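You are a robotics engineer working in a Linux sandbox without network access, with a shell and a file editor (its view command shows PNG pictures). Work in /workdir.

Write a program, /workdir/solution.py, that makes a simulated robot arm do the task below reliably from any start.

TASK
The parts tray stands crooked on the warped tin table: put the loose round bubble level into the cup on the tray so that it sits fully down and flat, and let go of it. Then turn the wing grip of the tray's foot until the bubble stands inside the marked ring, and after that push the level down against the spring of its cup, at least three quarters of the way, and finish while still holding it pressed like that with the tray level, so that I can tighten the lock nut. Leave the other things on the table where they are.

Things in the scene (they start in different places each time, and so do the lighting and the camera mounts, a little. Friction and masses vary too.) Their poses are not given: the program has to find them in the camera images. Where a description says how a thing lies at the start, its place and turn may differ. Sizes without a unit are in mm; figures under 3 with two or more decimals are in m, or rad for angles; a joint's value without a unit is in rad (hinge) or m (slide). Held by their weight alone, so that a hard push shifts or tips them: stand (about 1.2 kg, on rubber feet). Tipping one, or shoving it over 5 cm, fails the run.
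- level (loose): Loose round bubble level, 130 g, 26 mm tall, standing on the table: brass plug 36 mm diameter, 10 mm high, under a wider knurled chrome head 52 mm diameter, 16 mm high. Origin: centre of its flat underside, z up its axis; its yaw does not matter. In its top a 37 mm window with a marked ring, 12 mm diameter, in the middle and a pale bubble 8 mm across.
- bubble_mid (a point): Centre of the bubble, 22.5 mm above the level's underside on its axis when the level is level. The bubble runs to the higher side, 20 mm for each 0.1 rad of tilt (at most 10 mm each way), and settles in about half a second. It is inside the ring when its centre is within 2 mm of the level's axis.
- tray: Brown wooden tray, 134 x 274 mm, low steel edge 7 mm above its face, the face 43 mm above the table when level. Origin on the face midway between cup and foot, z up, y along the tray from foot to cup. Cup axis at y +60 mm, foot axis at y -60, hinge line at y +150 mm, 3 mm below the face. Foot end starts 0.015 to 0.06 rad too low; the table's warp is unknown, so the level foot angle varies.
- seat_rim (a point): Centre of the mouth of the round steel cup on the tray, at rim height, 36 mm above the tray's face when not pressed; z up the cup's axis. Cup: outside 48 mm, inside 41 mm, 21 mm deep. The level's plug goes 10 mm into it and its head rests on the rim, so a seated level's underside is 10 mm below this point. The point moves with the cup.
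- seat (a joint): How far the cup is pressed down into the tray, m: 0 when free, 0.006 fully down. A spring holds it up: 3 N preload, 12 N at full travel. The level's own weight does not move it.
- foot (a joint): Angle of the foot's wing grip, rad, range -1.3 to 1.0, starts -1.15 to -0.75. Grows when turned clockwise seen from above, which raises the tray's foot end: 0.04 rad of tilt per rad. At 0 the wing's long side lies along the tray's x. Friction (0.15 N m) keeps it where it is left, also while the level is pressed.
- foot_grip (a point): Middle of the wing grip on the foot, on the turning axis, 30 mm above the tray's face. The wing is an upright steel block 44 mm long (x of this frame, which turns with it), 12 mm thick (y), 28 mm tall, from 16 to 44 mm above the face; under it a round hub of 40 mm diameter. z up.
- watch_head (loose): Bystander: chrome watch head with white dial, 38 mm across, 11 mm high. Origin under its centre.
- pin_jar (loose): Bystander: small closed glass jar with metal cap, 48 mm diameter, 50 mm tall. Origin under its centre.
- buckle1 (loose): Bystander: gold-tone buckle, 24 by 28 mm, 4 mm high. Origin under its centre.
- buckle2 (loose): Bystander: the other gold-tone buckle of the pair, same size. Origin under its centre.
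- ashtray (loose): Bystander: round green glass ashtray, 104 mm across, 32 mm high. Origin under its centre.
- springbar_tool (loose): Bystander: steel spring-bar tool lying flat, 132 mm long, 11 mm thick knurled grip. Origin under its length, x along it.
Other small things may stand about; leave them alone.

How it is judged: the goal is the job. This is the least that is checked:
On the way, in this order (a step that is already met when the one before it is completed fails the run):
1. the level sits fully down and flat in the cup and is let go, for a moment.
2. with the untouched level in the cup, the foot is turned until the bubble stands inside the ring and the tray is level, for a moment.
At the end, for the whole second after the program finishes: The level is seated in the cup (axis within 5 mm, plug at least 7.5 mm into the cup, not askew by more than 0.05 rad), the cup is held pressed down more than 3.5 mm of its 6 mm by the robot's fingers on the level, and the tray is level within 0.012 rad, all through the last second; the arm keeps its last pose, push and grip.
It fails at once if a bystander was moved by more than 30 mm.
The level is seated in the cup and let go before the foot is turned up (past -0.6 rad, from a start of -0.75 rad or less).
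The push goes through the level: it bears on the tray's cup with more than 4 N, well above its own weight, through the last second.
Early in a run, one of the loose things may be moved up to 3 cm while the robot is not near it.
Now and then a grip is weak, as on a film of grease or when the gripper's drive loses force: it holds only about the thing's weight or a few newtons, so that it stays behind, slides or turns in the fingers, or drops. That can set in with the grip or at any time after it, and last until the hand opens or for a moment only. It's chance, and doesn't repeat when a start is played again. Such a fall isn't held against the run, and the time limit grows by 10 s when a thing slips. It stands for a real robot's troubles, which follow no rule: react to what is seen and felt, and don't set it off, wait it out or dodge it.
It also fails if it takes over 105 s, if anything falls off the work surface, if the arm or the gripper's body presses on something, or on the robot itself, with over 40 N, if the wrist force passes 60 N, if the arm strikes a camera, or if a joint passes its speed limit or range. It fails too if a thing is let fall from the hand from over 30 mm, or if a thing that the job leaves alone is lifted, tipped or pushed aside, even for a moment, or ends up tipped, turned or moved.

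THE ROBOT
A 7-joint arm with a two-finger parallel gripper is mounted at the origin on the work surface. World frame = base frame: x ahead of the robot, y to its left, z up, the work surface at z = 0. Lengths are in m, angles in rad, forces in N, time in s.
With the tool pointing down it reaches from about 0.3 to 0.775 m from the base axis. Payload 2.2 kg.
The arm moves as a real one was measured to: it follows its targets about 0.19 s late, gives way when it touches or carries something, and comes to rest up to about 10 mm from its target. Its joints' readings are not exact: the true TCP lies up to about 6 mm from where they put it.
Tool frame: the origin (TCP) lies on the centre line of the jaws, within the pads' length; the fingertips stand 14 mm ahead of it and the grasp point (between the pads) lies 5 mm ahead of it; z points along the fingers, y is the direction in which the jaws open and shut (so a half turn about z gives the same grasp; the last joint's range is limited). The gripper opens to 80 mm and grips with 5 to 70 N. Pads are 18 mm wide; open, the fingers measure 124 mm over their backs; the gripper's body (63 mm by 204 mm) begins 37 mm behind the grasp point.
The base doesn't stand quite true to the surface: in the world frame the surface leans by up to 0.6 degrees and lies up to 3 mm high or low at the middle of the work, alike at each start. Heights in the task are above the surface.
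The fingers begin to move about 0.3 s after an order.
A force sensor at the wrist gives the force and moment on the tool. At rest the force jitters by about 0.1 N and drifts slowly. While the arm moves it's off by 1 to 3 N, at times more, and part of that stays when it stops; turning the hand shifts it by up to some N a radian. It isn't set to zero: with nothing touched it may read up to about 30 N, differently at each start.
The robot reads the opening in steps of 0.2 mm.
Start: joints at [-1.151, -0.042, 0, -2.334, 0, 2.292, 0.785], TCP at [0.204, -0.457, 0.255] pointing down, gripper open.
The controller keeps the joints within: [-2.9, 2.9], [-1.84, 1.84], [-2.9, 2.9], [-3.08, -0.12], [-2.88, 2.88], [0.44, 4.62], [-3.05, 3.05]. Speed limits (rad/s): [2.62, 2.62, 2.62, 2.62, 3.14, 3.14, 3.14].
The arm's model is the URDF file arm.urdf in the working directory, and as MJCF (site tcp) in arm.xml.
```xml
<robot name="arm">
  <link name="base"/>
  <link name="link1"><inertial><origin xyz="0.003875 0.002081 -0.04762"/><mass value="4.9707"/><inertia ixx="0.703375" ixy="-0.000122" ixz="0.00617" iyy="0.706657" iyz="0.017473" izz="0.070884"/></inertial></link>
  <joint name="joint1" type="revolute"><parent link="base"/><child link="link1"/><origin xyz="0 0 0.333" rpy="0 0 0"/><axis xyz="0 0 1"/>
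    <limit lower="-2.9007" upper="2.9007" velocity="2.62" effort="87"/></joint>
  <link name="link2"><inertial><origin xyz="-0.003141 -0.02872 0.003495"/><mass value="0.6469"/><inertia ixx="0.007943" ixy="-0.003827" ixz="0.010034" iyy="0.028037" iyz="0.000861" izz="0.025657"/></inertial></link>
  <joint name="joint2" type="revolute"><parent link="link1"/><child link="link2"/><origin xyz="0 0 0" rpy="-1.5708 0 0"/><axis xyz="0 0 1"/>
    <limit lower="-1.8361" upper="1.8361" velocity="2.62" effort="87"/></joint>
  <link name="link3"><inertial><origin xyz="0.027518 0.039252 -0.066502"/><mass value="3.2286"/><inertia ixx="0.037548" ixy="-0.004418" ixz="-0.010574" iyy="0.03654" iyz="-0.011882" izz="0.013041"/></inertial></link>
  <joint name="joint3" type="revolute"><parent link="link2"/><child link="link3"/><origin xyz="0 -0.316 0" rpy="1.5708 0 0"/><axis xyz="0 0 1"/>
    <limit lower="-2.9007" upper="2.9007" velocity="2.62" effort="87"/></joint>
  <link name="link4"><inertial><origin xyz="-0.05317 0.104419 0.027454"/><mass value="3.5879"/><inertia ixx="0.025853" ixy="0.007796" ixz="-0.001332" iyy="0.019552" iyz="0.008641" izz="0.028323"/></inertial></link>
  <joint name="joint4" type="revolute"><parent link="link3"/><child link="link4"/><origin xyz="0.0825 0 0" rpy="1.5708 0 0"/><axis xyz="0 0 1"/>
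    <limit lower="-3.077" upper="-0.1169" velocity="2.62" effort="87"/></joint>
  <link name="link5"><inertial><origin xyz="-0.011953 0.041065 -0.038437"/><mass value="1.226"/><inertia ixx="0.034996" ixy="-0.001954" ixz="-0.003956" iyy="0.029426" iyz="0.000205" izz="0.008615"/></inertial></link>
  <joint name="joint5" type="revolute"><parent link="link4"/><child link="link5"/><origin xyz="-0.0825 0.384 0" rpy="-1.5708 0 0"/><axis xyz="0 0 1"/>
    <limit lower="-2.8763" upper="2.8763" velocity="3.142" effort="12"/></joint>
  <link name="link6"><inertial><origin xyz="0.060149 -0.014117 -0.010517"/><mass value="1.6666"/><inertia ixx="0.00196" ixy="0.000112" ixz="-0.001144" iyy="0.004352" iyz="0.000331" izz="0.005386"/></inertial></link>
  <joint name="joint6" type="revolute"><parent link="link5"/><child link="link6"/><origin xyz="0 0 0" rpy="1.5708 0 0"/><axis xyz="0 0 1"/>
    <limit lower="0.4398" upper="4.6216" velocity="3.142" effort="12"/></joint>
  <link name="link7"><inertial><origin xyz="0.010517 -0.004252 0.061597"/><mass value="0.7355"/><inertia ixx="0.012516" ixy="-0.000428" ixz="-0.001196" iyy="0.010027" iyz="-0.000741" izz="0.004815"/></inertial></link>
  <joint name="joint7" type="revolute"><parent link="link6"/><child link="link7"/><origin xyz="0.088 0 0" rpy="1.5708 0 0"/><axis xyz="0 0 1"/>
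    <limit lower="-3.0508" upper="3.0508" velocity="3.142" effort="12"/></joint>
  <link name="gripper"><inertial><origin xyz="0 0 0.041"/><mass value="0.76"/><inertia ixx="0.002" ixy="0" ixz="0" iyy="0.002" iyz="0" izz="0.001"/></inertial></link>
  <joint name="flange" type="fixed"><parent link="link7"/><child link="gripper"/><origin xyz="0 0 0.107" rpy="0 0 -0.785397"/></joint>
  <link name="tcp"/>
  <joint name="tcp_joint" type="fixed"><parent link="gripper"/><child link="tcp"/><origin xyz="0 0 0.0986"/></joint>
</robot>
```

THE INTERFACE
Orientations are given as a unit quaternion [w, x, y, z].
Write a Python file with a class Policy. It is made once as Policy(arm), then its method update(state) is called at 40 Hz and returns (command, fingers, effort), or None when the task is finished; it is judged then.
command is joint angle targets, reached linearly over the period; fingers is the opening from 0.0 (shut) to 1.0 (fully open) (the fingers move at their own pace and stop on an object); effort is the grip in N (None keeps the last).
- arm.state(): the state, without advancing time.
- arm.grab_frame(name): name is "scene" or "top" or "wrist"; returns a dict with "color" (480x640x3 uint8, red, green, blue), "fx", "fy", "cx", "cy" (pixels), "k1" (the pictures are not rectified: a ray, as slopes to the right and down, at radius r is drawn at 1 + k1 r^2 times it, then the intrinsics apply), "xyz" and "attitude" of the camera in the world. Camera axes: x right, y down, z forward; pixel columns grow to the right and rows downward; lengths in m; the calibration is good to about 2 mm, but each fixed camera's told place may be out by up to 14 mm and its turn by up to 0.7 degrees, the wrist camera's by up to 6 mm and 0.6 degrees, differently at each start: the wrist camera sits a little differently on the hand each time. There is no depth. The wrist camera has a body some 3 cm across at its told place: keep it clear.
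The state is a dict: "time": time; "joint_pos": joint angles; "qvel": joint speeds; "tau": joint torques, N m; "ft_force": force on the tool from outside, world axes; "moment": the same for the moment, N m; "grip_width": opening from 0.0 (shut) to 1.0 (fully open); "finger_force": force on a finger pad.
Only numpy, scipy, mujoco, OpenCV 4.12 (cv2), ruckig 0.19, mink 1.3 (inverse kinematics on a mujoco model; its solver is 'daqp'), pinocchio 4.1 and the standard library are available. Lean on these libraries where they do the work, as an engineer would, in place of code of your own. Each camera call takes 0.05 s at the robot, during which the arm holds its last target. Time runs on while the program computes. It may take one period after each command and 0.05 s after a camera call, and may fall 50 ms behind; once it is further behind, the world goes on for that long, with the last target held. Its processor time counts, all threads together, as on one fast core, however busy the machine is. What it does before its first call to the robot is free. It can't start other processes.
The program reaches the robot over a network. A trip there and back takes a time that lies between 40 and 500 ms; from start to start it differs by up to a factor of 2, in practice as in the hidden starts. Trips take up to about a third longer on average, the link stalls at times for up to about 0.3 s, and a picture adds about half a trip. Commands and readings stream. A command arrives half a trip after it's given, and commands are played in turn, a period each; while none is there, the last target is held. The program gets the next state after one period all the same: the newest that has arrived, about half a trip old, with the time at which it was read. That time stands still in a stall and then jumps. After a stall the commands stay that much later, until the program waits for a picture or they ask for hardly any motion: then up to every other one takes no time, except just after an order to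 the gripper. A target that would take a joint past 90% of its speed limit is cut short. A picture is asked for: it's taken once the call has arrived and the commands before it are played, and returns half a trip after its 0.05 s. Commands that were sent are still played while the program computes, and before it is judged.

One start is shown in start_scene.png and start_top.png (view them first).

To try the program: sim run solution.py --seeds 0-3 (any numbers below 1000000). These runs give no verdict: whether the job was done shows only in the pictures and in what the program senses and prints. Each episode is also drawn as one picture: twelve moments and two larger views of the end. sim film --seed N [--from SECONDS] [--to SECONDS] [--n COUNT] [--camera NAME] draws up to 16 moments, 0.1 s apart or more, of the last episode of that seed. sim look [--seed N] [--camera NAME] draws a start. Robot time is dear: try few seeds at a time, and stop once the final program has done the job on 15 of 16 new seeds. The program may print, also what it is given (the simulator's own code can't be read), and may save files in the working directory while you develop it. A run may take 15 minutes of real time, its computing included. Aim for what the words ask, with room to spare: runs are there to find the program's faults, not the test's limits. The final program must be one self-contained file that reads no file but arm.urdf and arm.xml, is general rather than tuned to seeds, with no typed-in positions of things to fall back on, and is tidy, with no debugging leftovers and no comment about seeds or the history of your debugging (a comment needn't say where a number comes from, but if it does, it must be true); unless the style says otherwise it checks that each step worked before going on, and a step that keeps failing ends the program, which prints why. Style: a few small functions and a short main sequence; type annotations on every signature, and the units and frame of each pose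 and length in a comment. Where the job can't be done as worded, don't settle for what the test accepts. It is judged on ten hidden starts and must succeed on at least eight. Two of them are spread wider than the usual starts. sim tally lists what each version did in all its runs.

View /workdir/start_scene.png

View /workdir/start_top.png

```bash
cd /workdir; ls -la; cat arm.xml; sim --help; sim run --help; sim look --help; sim film --help; nproc; python --version
```

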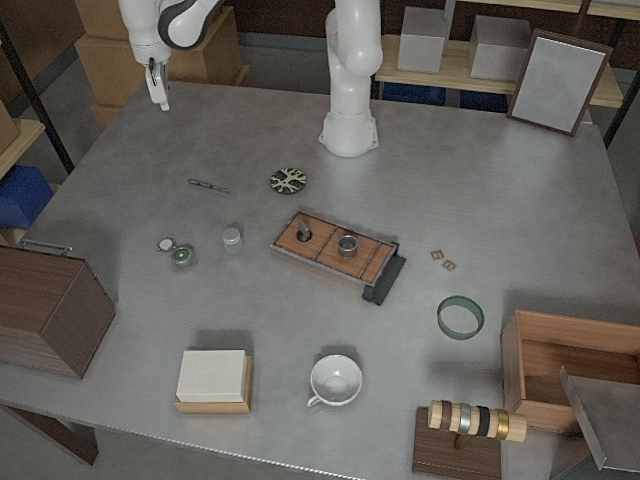

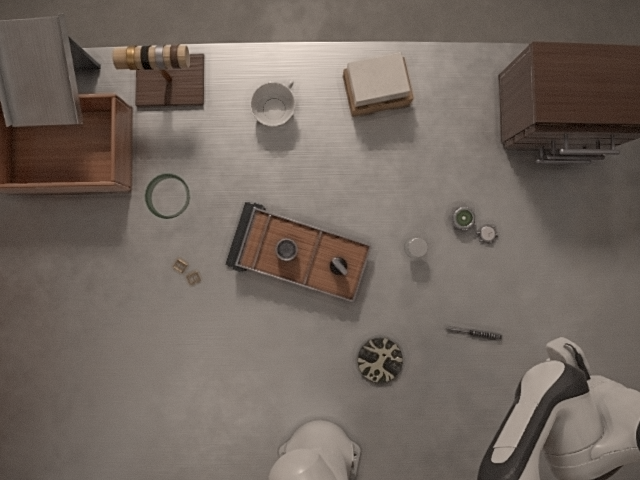

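```text
total 848
drwxr-xr-x  3 agent agent   4096 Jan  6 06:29 .
drwxr-xr-x 23 root  root    4096 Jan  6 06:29 ..
-rw-r--r--  1 agent agent   3568 Jan  1  1970 arm.urdf
-rw-r--r--  1 agent agent   2538 Jan  1  1970 arm.xml
drwxr-xr-x  2 agent agent   4096 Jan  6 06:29 pics
-rw-r--r--  1 agent agent 451015 Jan  1  1970 start_scene.png
-rw-r--r--  1 agent agent 391453 Jan  1  1970 start_top.png
<mujoco model="arm">
  <compiler angle="radian" eulerseq="XYZ"/>
  <worldbody>
    <body name="link1" pos="0 0 0.333" euler="0 0 0">
      <joint name="joint1" axis="0 0 1" range="-2.9007 2.9007" armature="0.175"/>
      <inertial pos="0.003875 0.002081 -0.04762" mass="4.9707" fullinertia="0.703375 0.706657 0.070884 -0.000122 0.00617 0.017473"/>
      <body name="link2" pos="0 0 0" euler="-1.5708 0 0">
        <joint name="joint2" axis="0 0 1" range="-1.8361 1.8361" armature="0.14"/>
        <inertial pos="-0.003141 -0.02872 0.003495" mass="0.6469" fullinertia="0.007943 0.028037 0.025657 -0.003827 0.010034 0.000861"/>
        <body name="link3" pos="0 -0.316 0" euler="1.5708 0 0">
          <joint name="joint3" axis="0 0 1" range="-2.9007 2.9007" armature="0.111"/>
          <inertial pos="0.027518 0.039252 -0.066502" mass="3.2286" fullinertia="0.037548 0.03654 0.013041 -0.004418 -0.010574 -0.011882"/>
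          <body name="link4" pos="0.0825 0 0" euler="1.5708 0 0">
            <joint name="joint4" axis="0 0 1" range="-3.077 -0.1169" armature="0.136"/>
            <inertial pos="-0.05317 0.104419 0.027454" mass="3.5879" fullinertia="0.025853 0.019552 0.028323 0.007796 -0.001332 0.008641"/>
            <body name="link5" pos="-0.0825 0.384 0" euler="-1.5708 0 0">
              <joint name="joint5" axis="0 0 1" range="-2.8763 2.8763" armature="0.0451"/>
              <inertial pos="-0.011953 0.041065 -0.038437" mass="1.226" fullinertia="0.034996 0.029426 0.008615 -0.001954 -0.003956 0.000205"/>
              <body name="link6" pos="0 0 0" euler="1.5708 0 0">
                <joint name="joint6" axis="0 0 1" range="0.4398 4.6216" armature="0.0313"/>
                <inertial pos="0.060149 -0.014117 -0.010517" mass="1.6666" fullinertia="0.00196 0.004352 0.005386 0.000112 -0.001144 0.000331"/>
                <body name="link7" pos="0.088 0 0" euler="1.5708 0 0">
                  <joint name="joint7" axis="0 0 1" range="-3.0508 3.0508" armature="0.0281"/>
                  <inertial pos="0.010517 -0.004252 0.061597" mass="0.7355" fullinertia="0.012516 0.010027 0.004815 -0.000428 -0.001196 -0.000741"/>
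                  <body name="gripper" pos="0 0 0.107" euler="0 0 -0.785397">
                    <inertial pos="0 0 0.041" mass="0.76" diaginertia="0.002 0.002 0.001"/>
                    <site name="tcp" pos="0 0 0.0986"/>
                  </body>
                </body>
              </body>
            </body>
          </body>
        </body>
      </body>
    </body>
  </worldbody>
</mujoco>usage: sim [-h] {run,look,film,tally} ...

positional arguments:
  {run,look,film,tally}

options:
  -h, --help            show this help message and exit
usage: sim run [-h] [--seeds SEEDS] [--film] program

positional arguments:
  program

options:
  -h, --help     show this help message and exit
  --seeds SEEDS
  --film
usage: sim look [-h] [--seed SEED] [--camera CAMERA]

options:
  -h, --help       show this help message and exit
  --seed SEED
  --camera CAMERA
usage: sim film [-h] [--seed SEED] [--from START] [--to STOP] [--n N]
                [--camera CAMERA]

options:
  -h, --help       show this help message and exit
  --seed SEED
  --from START
  --to STOP
  --n N
  --camera CAMERA
4
Python 3.13.15
```

```bash
cd /workdir; for s in 0 1 2 3 4 5 6 7 8 9 10 11; do sim look --seed $s --camera top; done; sim look --seed 0 --camera wrist; sim look --seed 0; ls pics; sim tally
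```

```text
picture: /workdir/pics/look_1.png
picture: /workdir/pics/look_2.png
picture: /workdir/pics/look_3.png
picture: /workdir/pics/look_4.png
picture: /workdir/pics/look_5.png
picture: /workdir/pics/look_6.png
picture: /workdir/pics/look_7.png
picture: /workdir/pics/look_8.png
picture: /workdir/pics/look_9.png
picture: /workdir/pics/look_10.png
picture: /workdir/pics/look_11.png
picture: /workdir/pics/look_12.png
picture: /workdir/pics/look_13.png
picture: /workdir/pics/look_14.png
look_1.png
look_10.png
look_11.png
look_12.png
look_13.png
look_14.png
look_2.png
look_3.png
look_4.png
look_5.png
look_6.png
look_7.png
look_8.png
look_9.png
no runs yet
```

```bash
cd /workdir; python -c "
import cv2,numpy as np
im=[cv2.imread(f'pics/look_{i}.png') for i in range(1,13)]
print(im[0].shape)
for k in range(2):
  cv2.imwrite(f'/tmp/m{k}.png',np.vstack([np.hstack(im[6*k+3*r:6*k+3*r+3]) for r in range(2)]))
"
```

View /tmp/m0.png

View /tmp/m1.png

View /workdir/pics/look_13.png

```text
(480, 640, 3)
```

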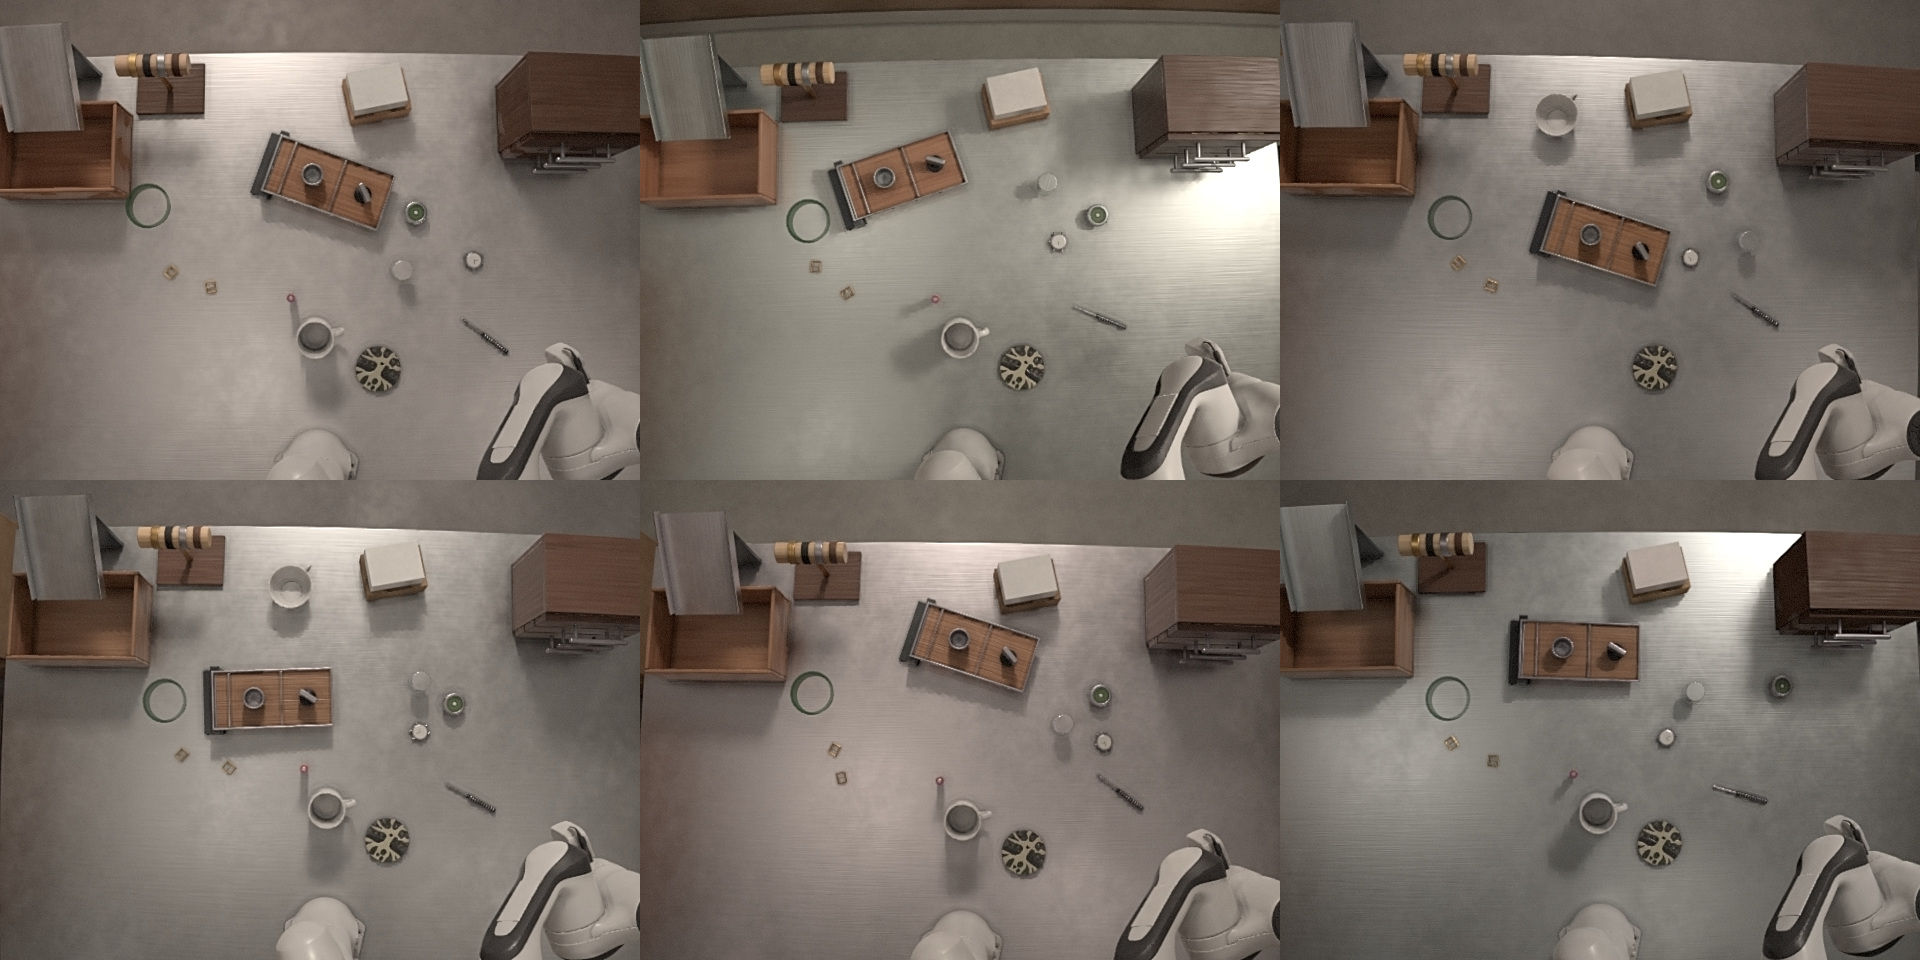

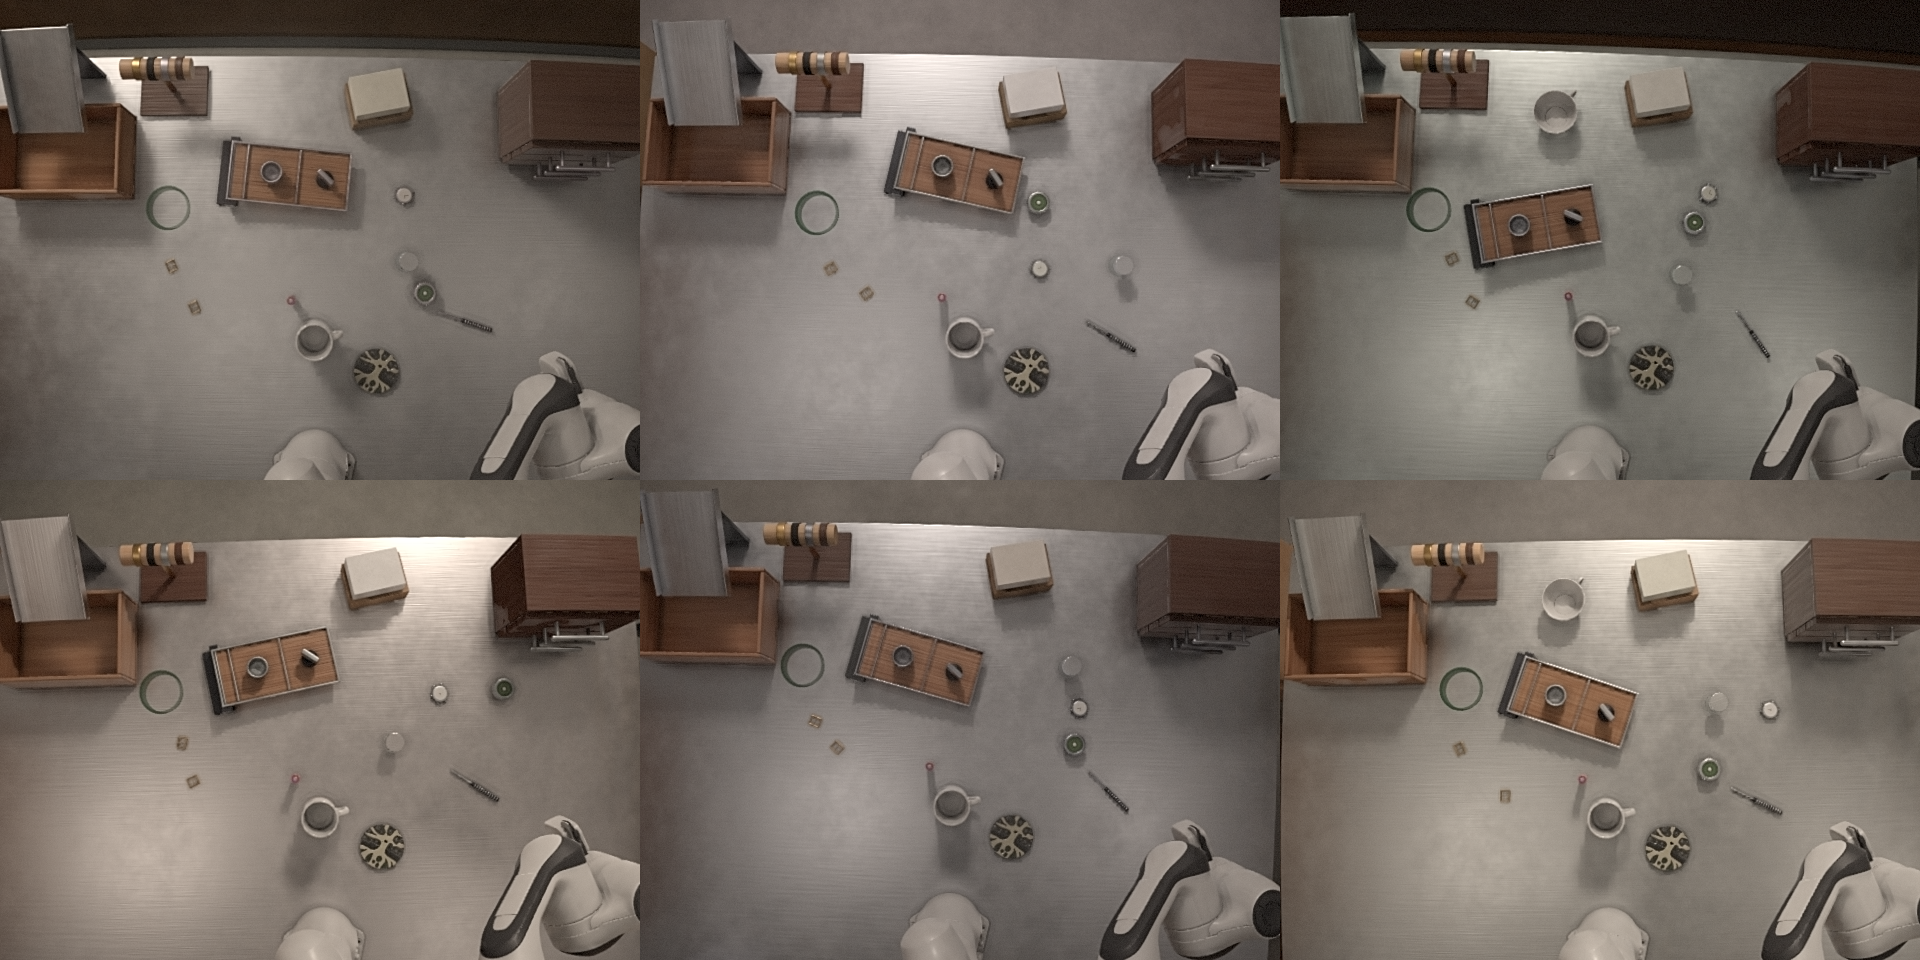

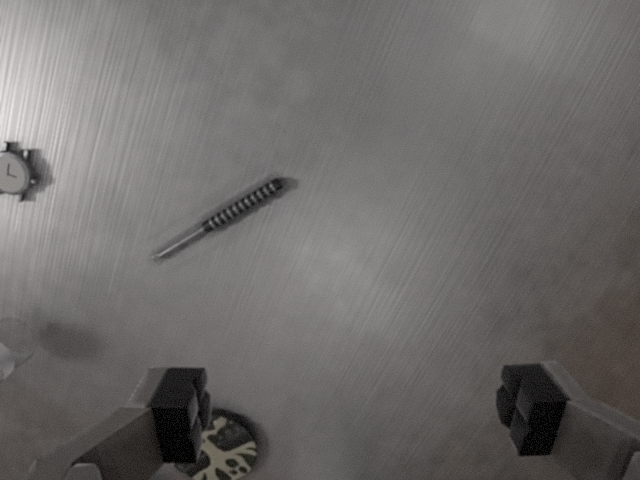

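```bash
mkdir -p /workdir/dev /workdir/data; cd /workdir; cat > dev/p0.py <<'E'
import numpy as np, pickle, time
class Policy:
    def __init__(s, arm):
        s.arm=arm; s.n=0
        st=arm.state(); print(st); s.q=np.array(st['joint_pos'])
    def update(s, st):
        s.n+=1
        if s.n==3:
            out={}
            for c in ('top','scene','wrist'):
                f=s.arm.grab_frame(c); out[c]=f
                print(c,{k:v for k,v in f.items() if k!='color'}, s.arm.state()['time'])
            out['st']=st
            pickle.dump(out,open('data/p0.pkl','wb'))
        print(s.n, st['time'])
        if s.n>10: return None
        return s.q,1.0,20
E
sim run dev/p0.py --seeds 0; ls data
```

```text
seed 0: ran (2.93 s)
  peaks (forces smoothed over 0.04 s; joint_speed as a share of its limit): {'wrist_N': 0.07, 'joint_speed': 0.0}
  printed:
    {'time': 0.0, 'joint_pos': array([-1.15111133e+00, -4.28495064e-02,  9.54697102e-04, -2.33352720e+00,
           -1.60558976e-07,  2.29236645e+00,  7.85421562e-01]), 'qvel': array([-7.57899631e-04,  2.13097490e-04, -6.91800556e-04,  4.82033146e-04,
            3.62552510e-04,  1.10152971e-03,  6.75650339e-05]), 'tau': array([ -0.05780239, -26.20722992,  -0.04352952,  20.62422051,
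             0.47370924,   2.22137281,   0.09041216]), 'ft_force': array([  7.08455641,  13.72935492, -23.00386672]), 'moment': array([ 0.43133374, -0.02419999,  0.11674652]), 'finger_force': 0.0, 'grip_width': 0.9991552795031056}
    1 0.0
    2 0.0
    top {'fx': 530.5419893879173, 'fy': 530.5419893879173, 'cx': 313.07923715830634, 'cy': 243.36567368761854, 'k1': -0.10206269915747342, 'xyz': array([0.43933979, 0.00238791, 1.2178451 ]), 'attitude': array([ 0.01964244, -0.7022017 ,  0.71151392, -0.01657945])} 0.3417
    scene {'fx': 472.1794695818067, 'fy': 472.1794695818067, 'cx': 320.20496860458667, 'cy': 242.3091724790969, 'k1': -0.07844610612497456, 'xyz': array([1.16289031, 0.13016624, 0.954146  ]), 'attitude': array([-0.21785977,  0.60338595,  0.72651821, -0.24623934])} 0.7583
    wrist {'fx': 408.8538788052654, 'fy': 408.8538788052654, 'cx': 318.811985281388, 'cy': 234.78017284368434, 'k1': -0.07648396246527156, 'xyz': array([ 0.24002545, -0.5194098 ,  0.33498609]), 'attitude': array([-0.03616272, -0.20599018,  0.96340053,  0.16768935])} 1.1667
    3 0.0
    4 1.1917
    5 1.2167
    6 1.2333
    7 1.2417
    8 1.2667
    9 1.3083
    10 1.3417
    11 1.3667
seed 0 drawn, picture: /workdir/pics/film_1_0.png
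1 run
p0.pkl
```

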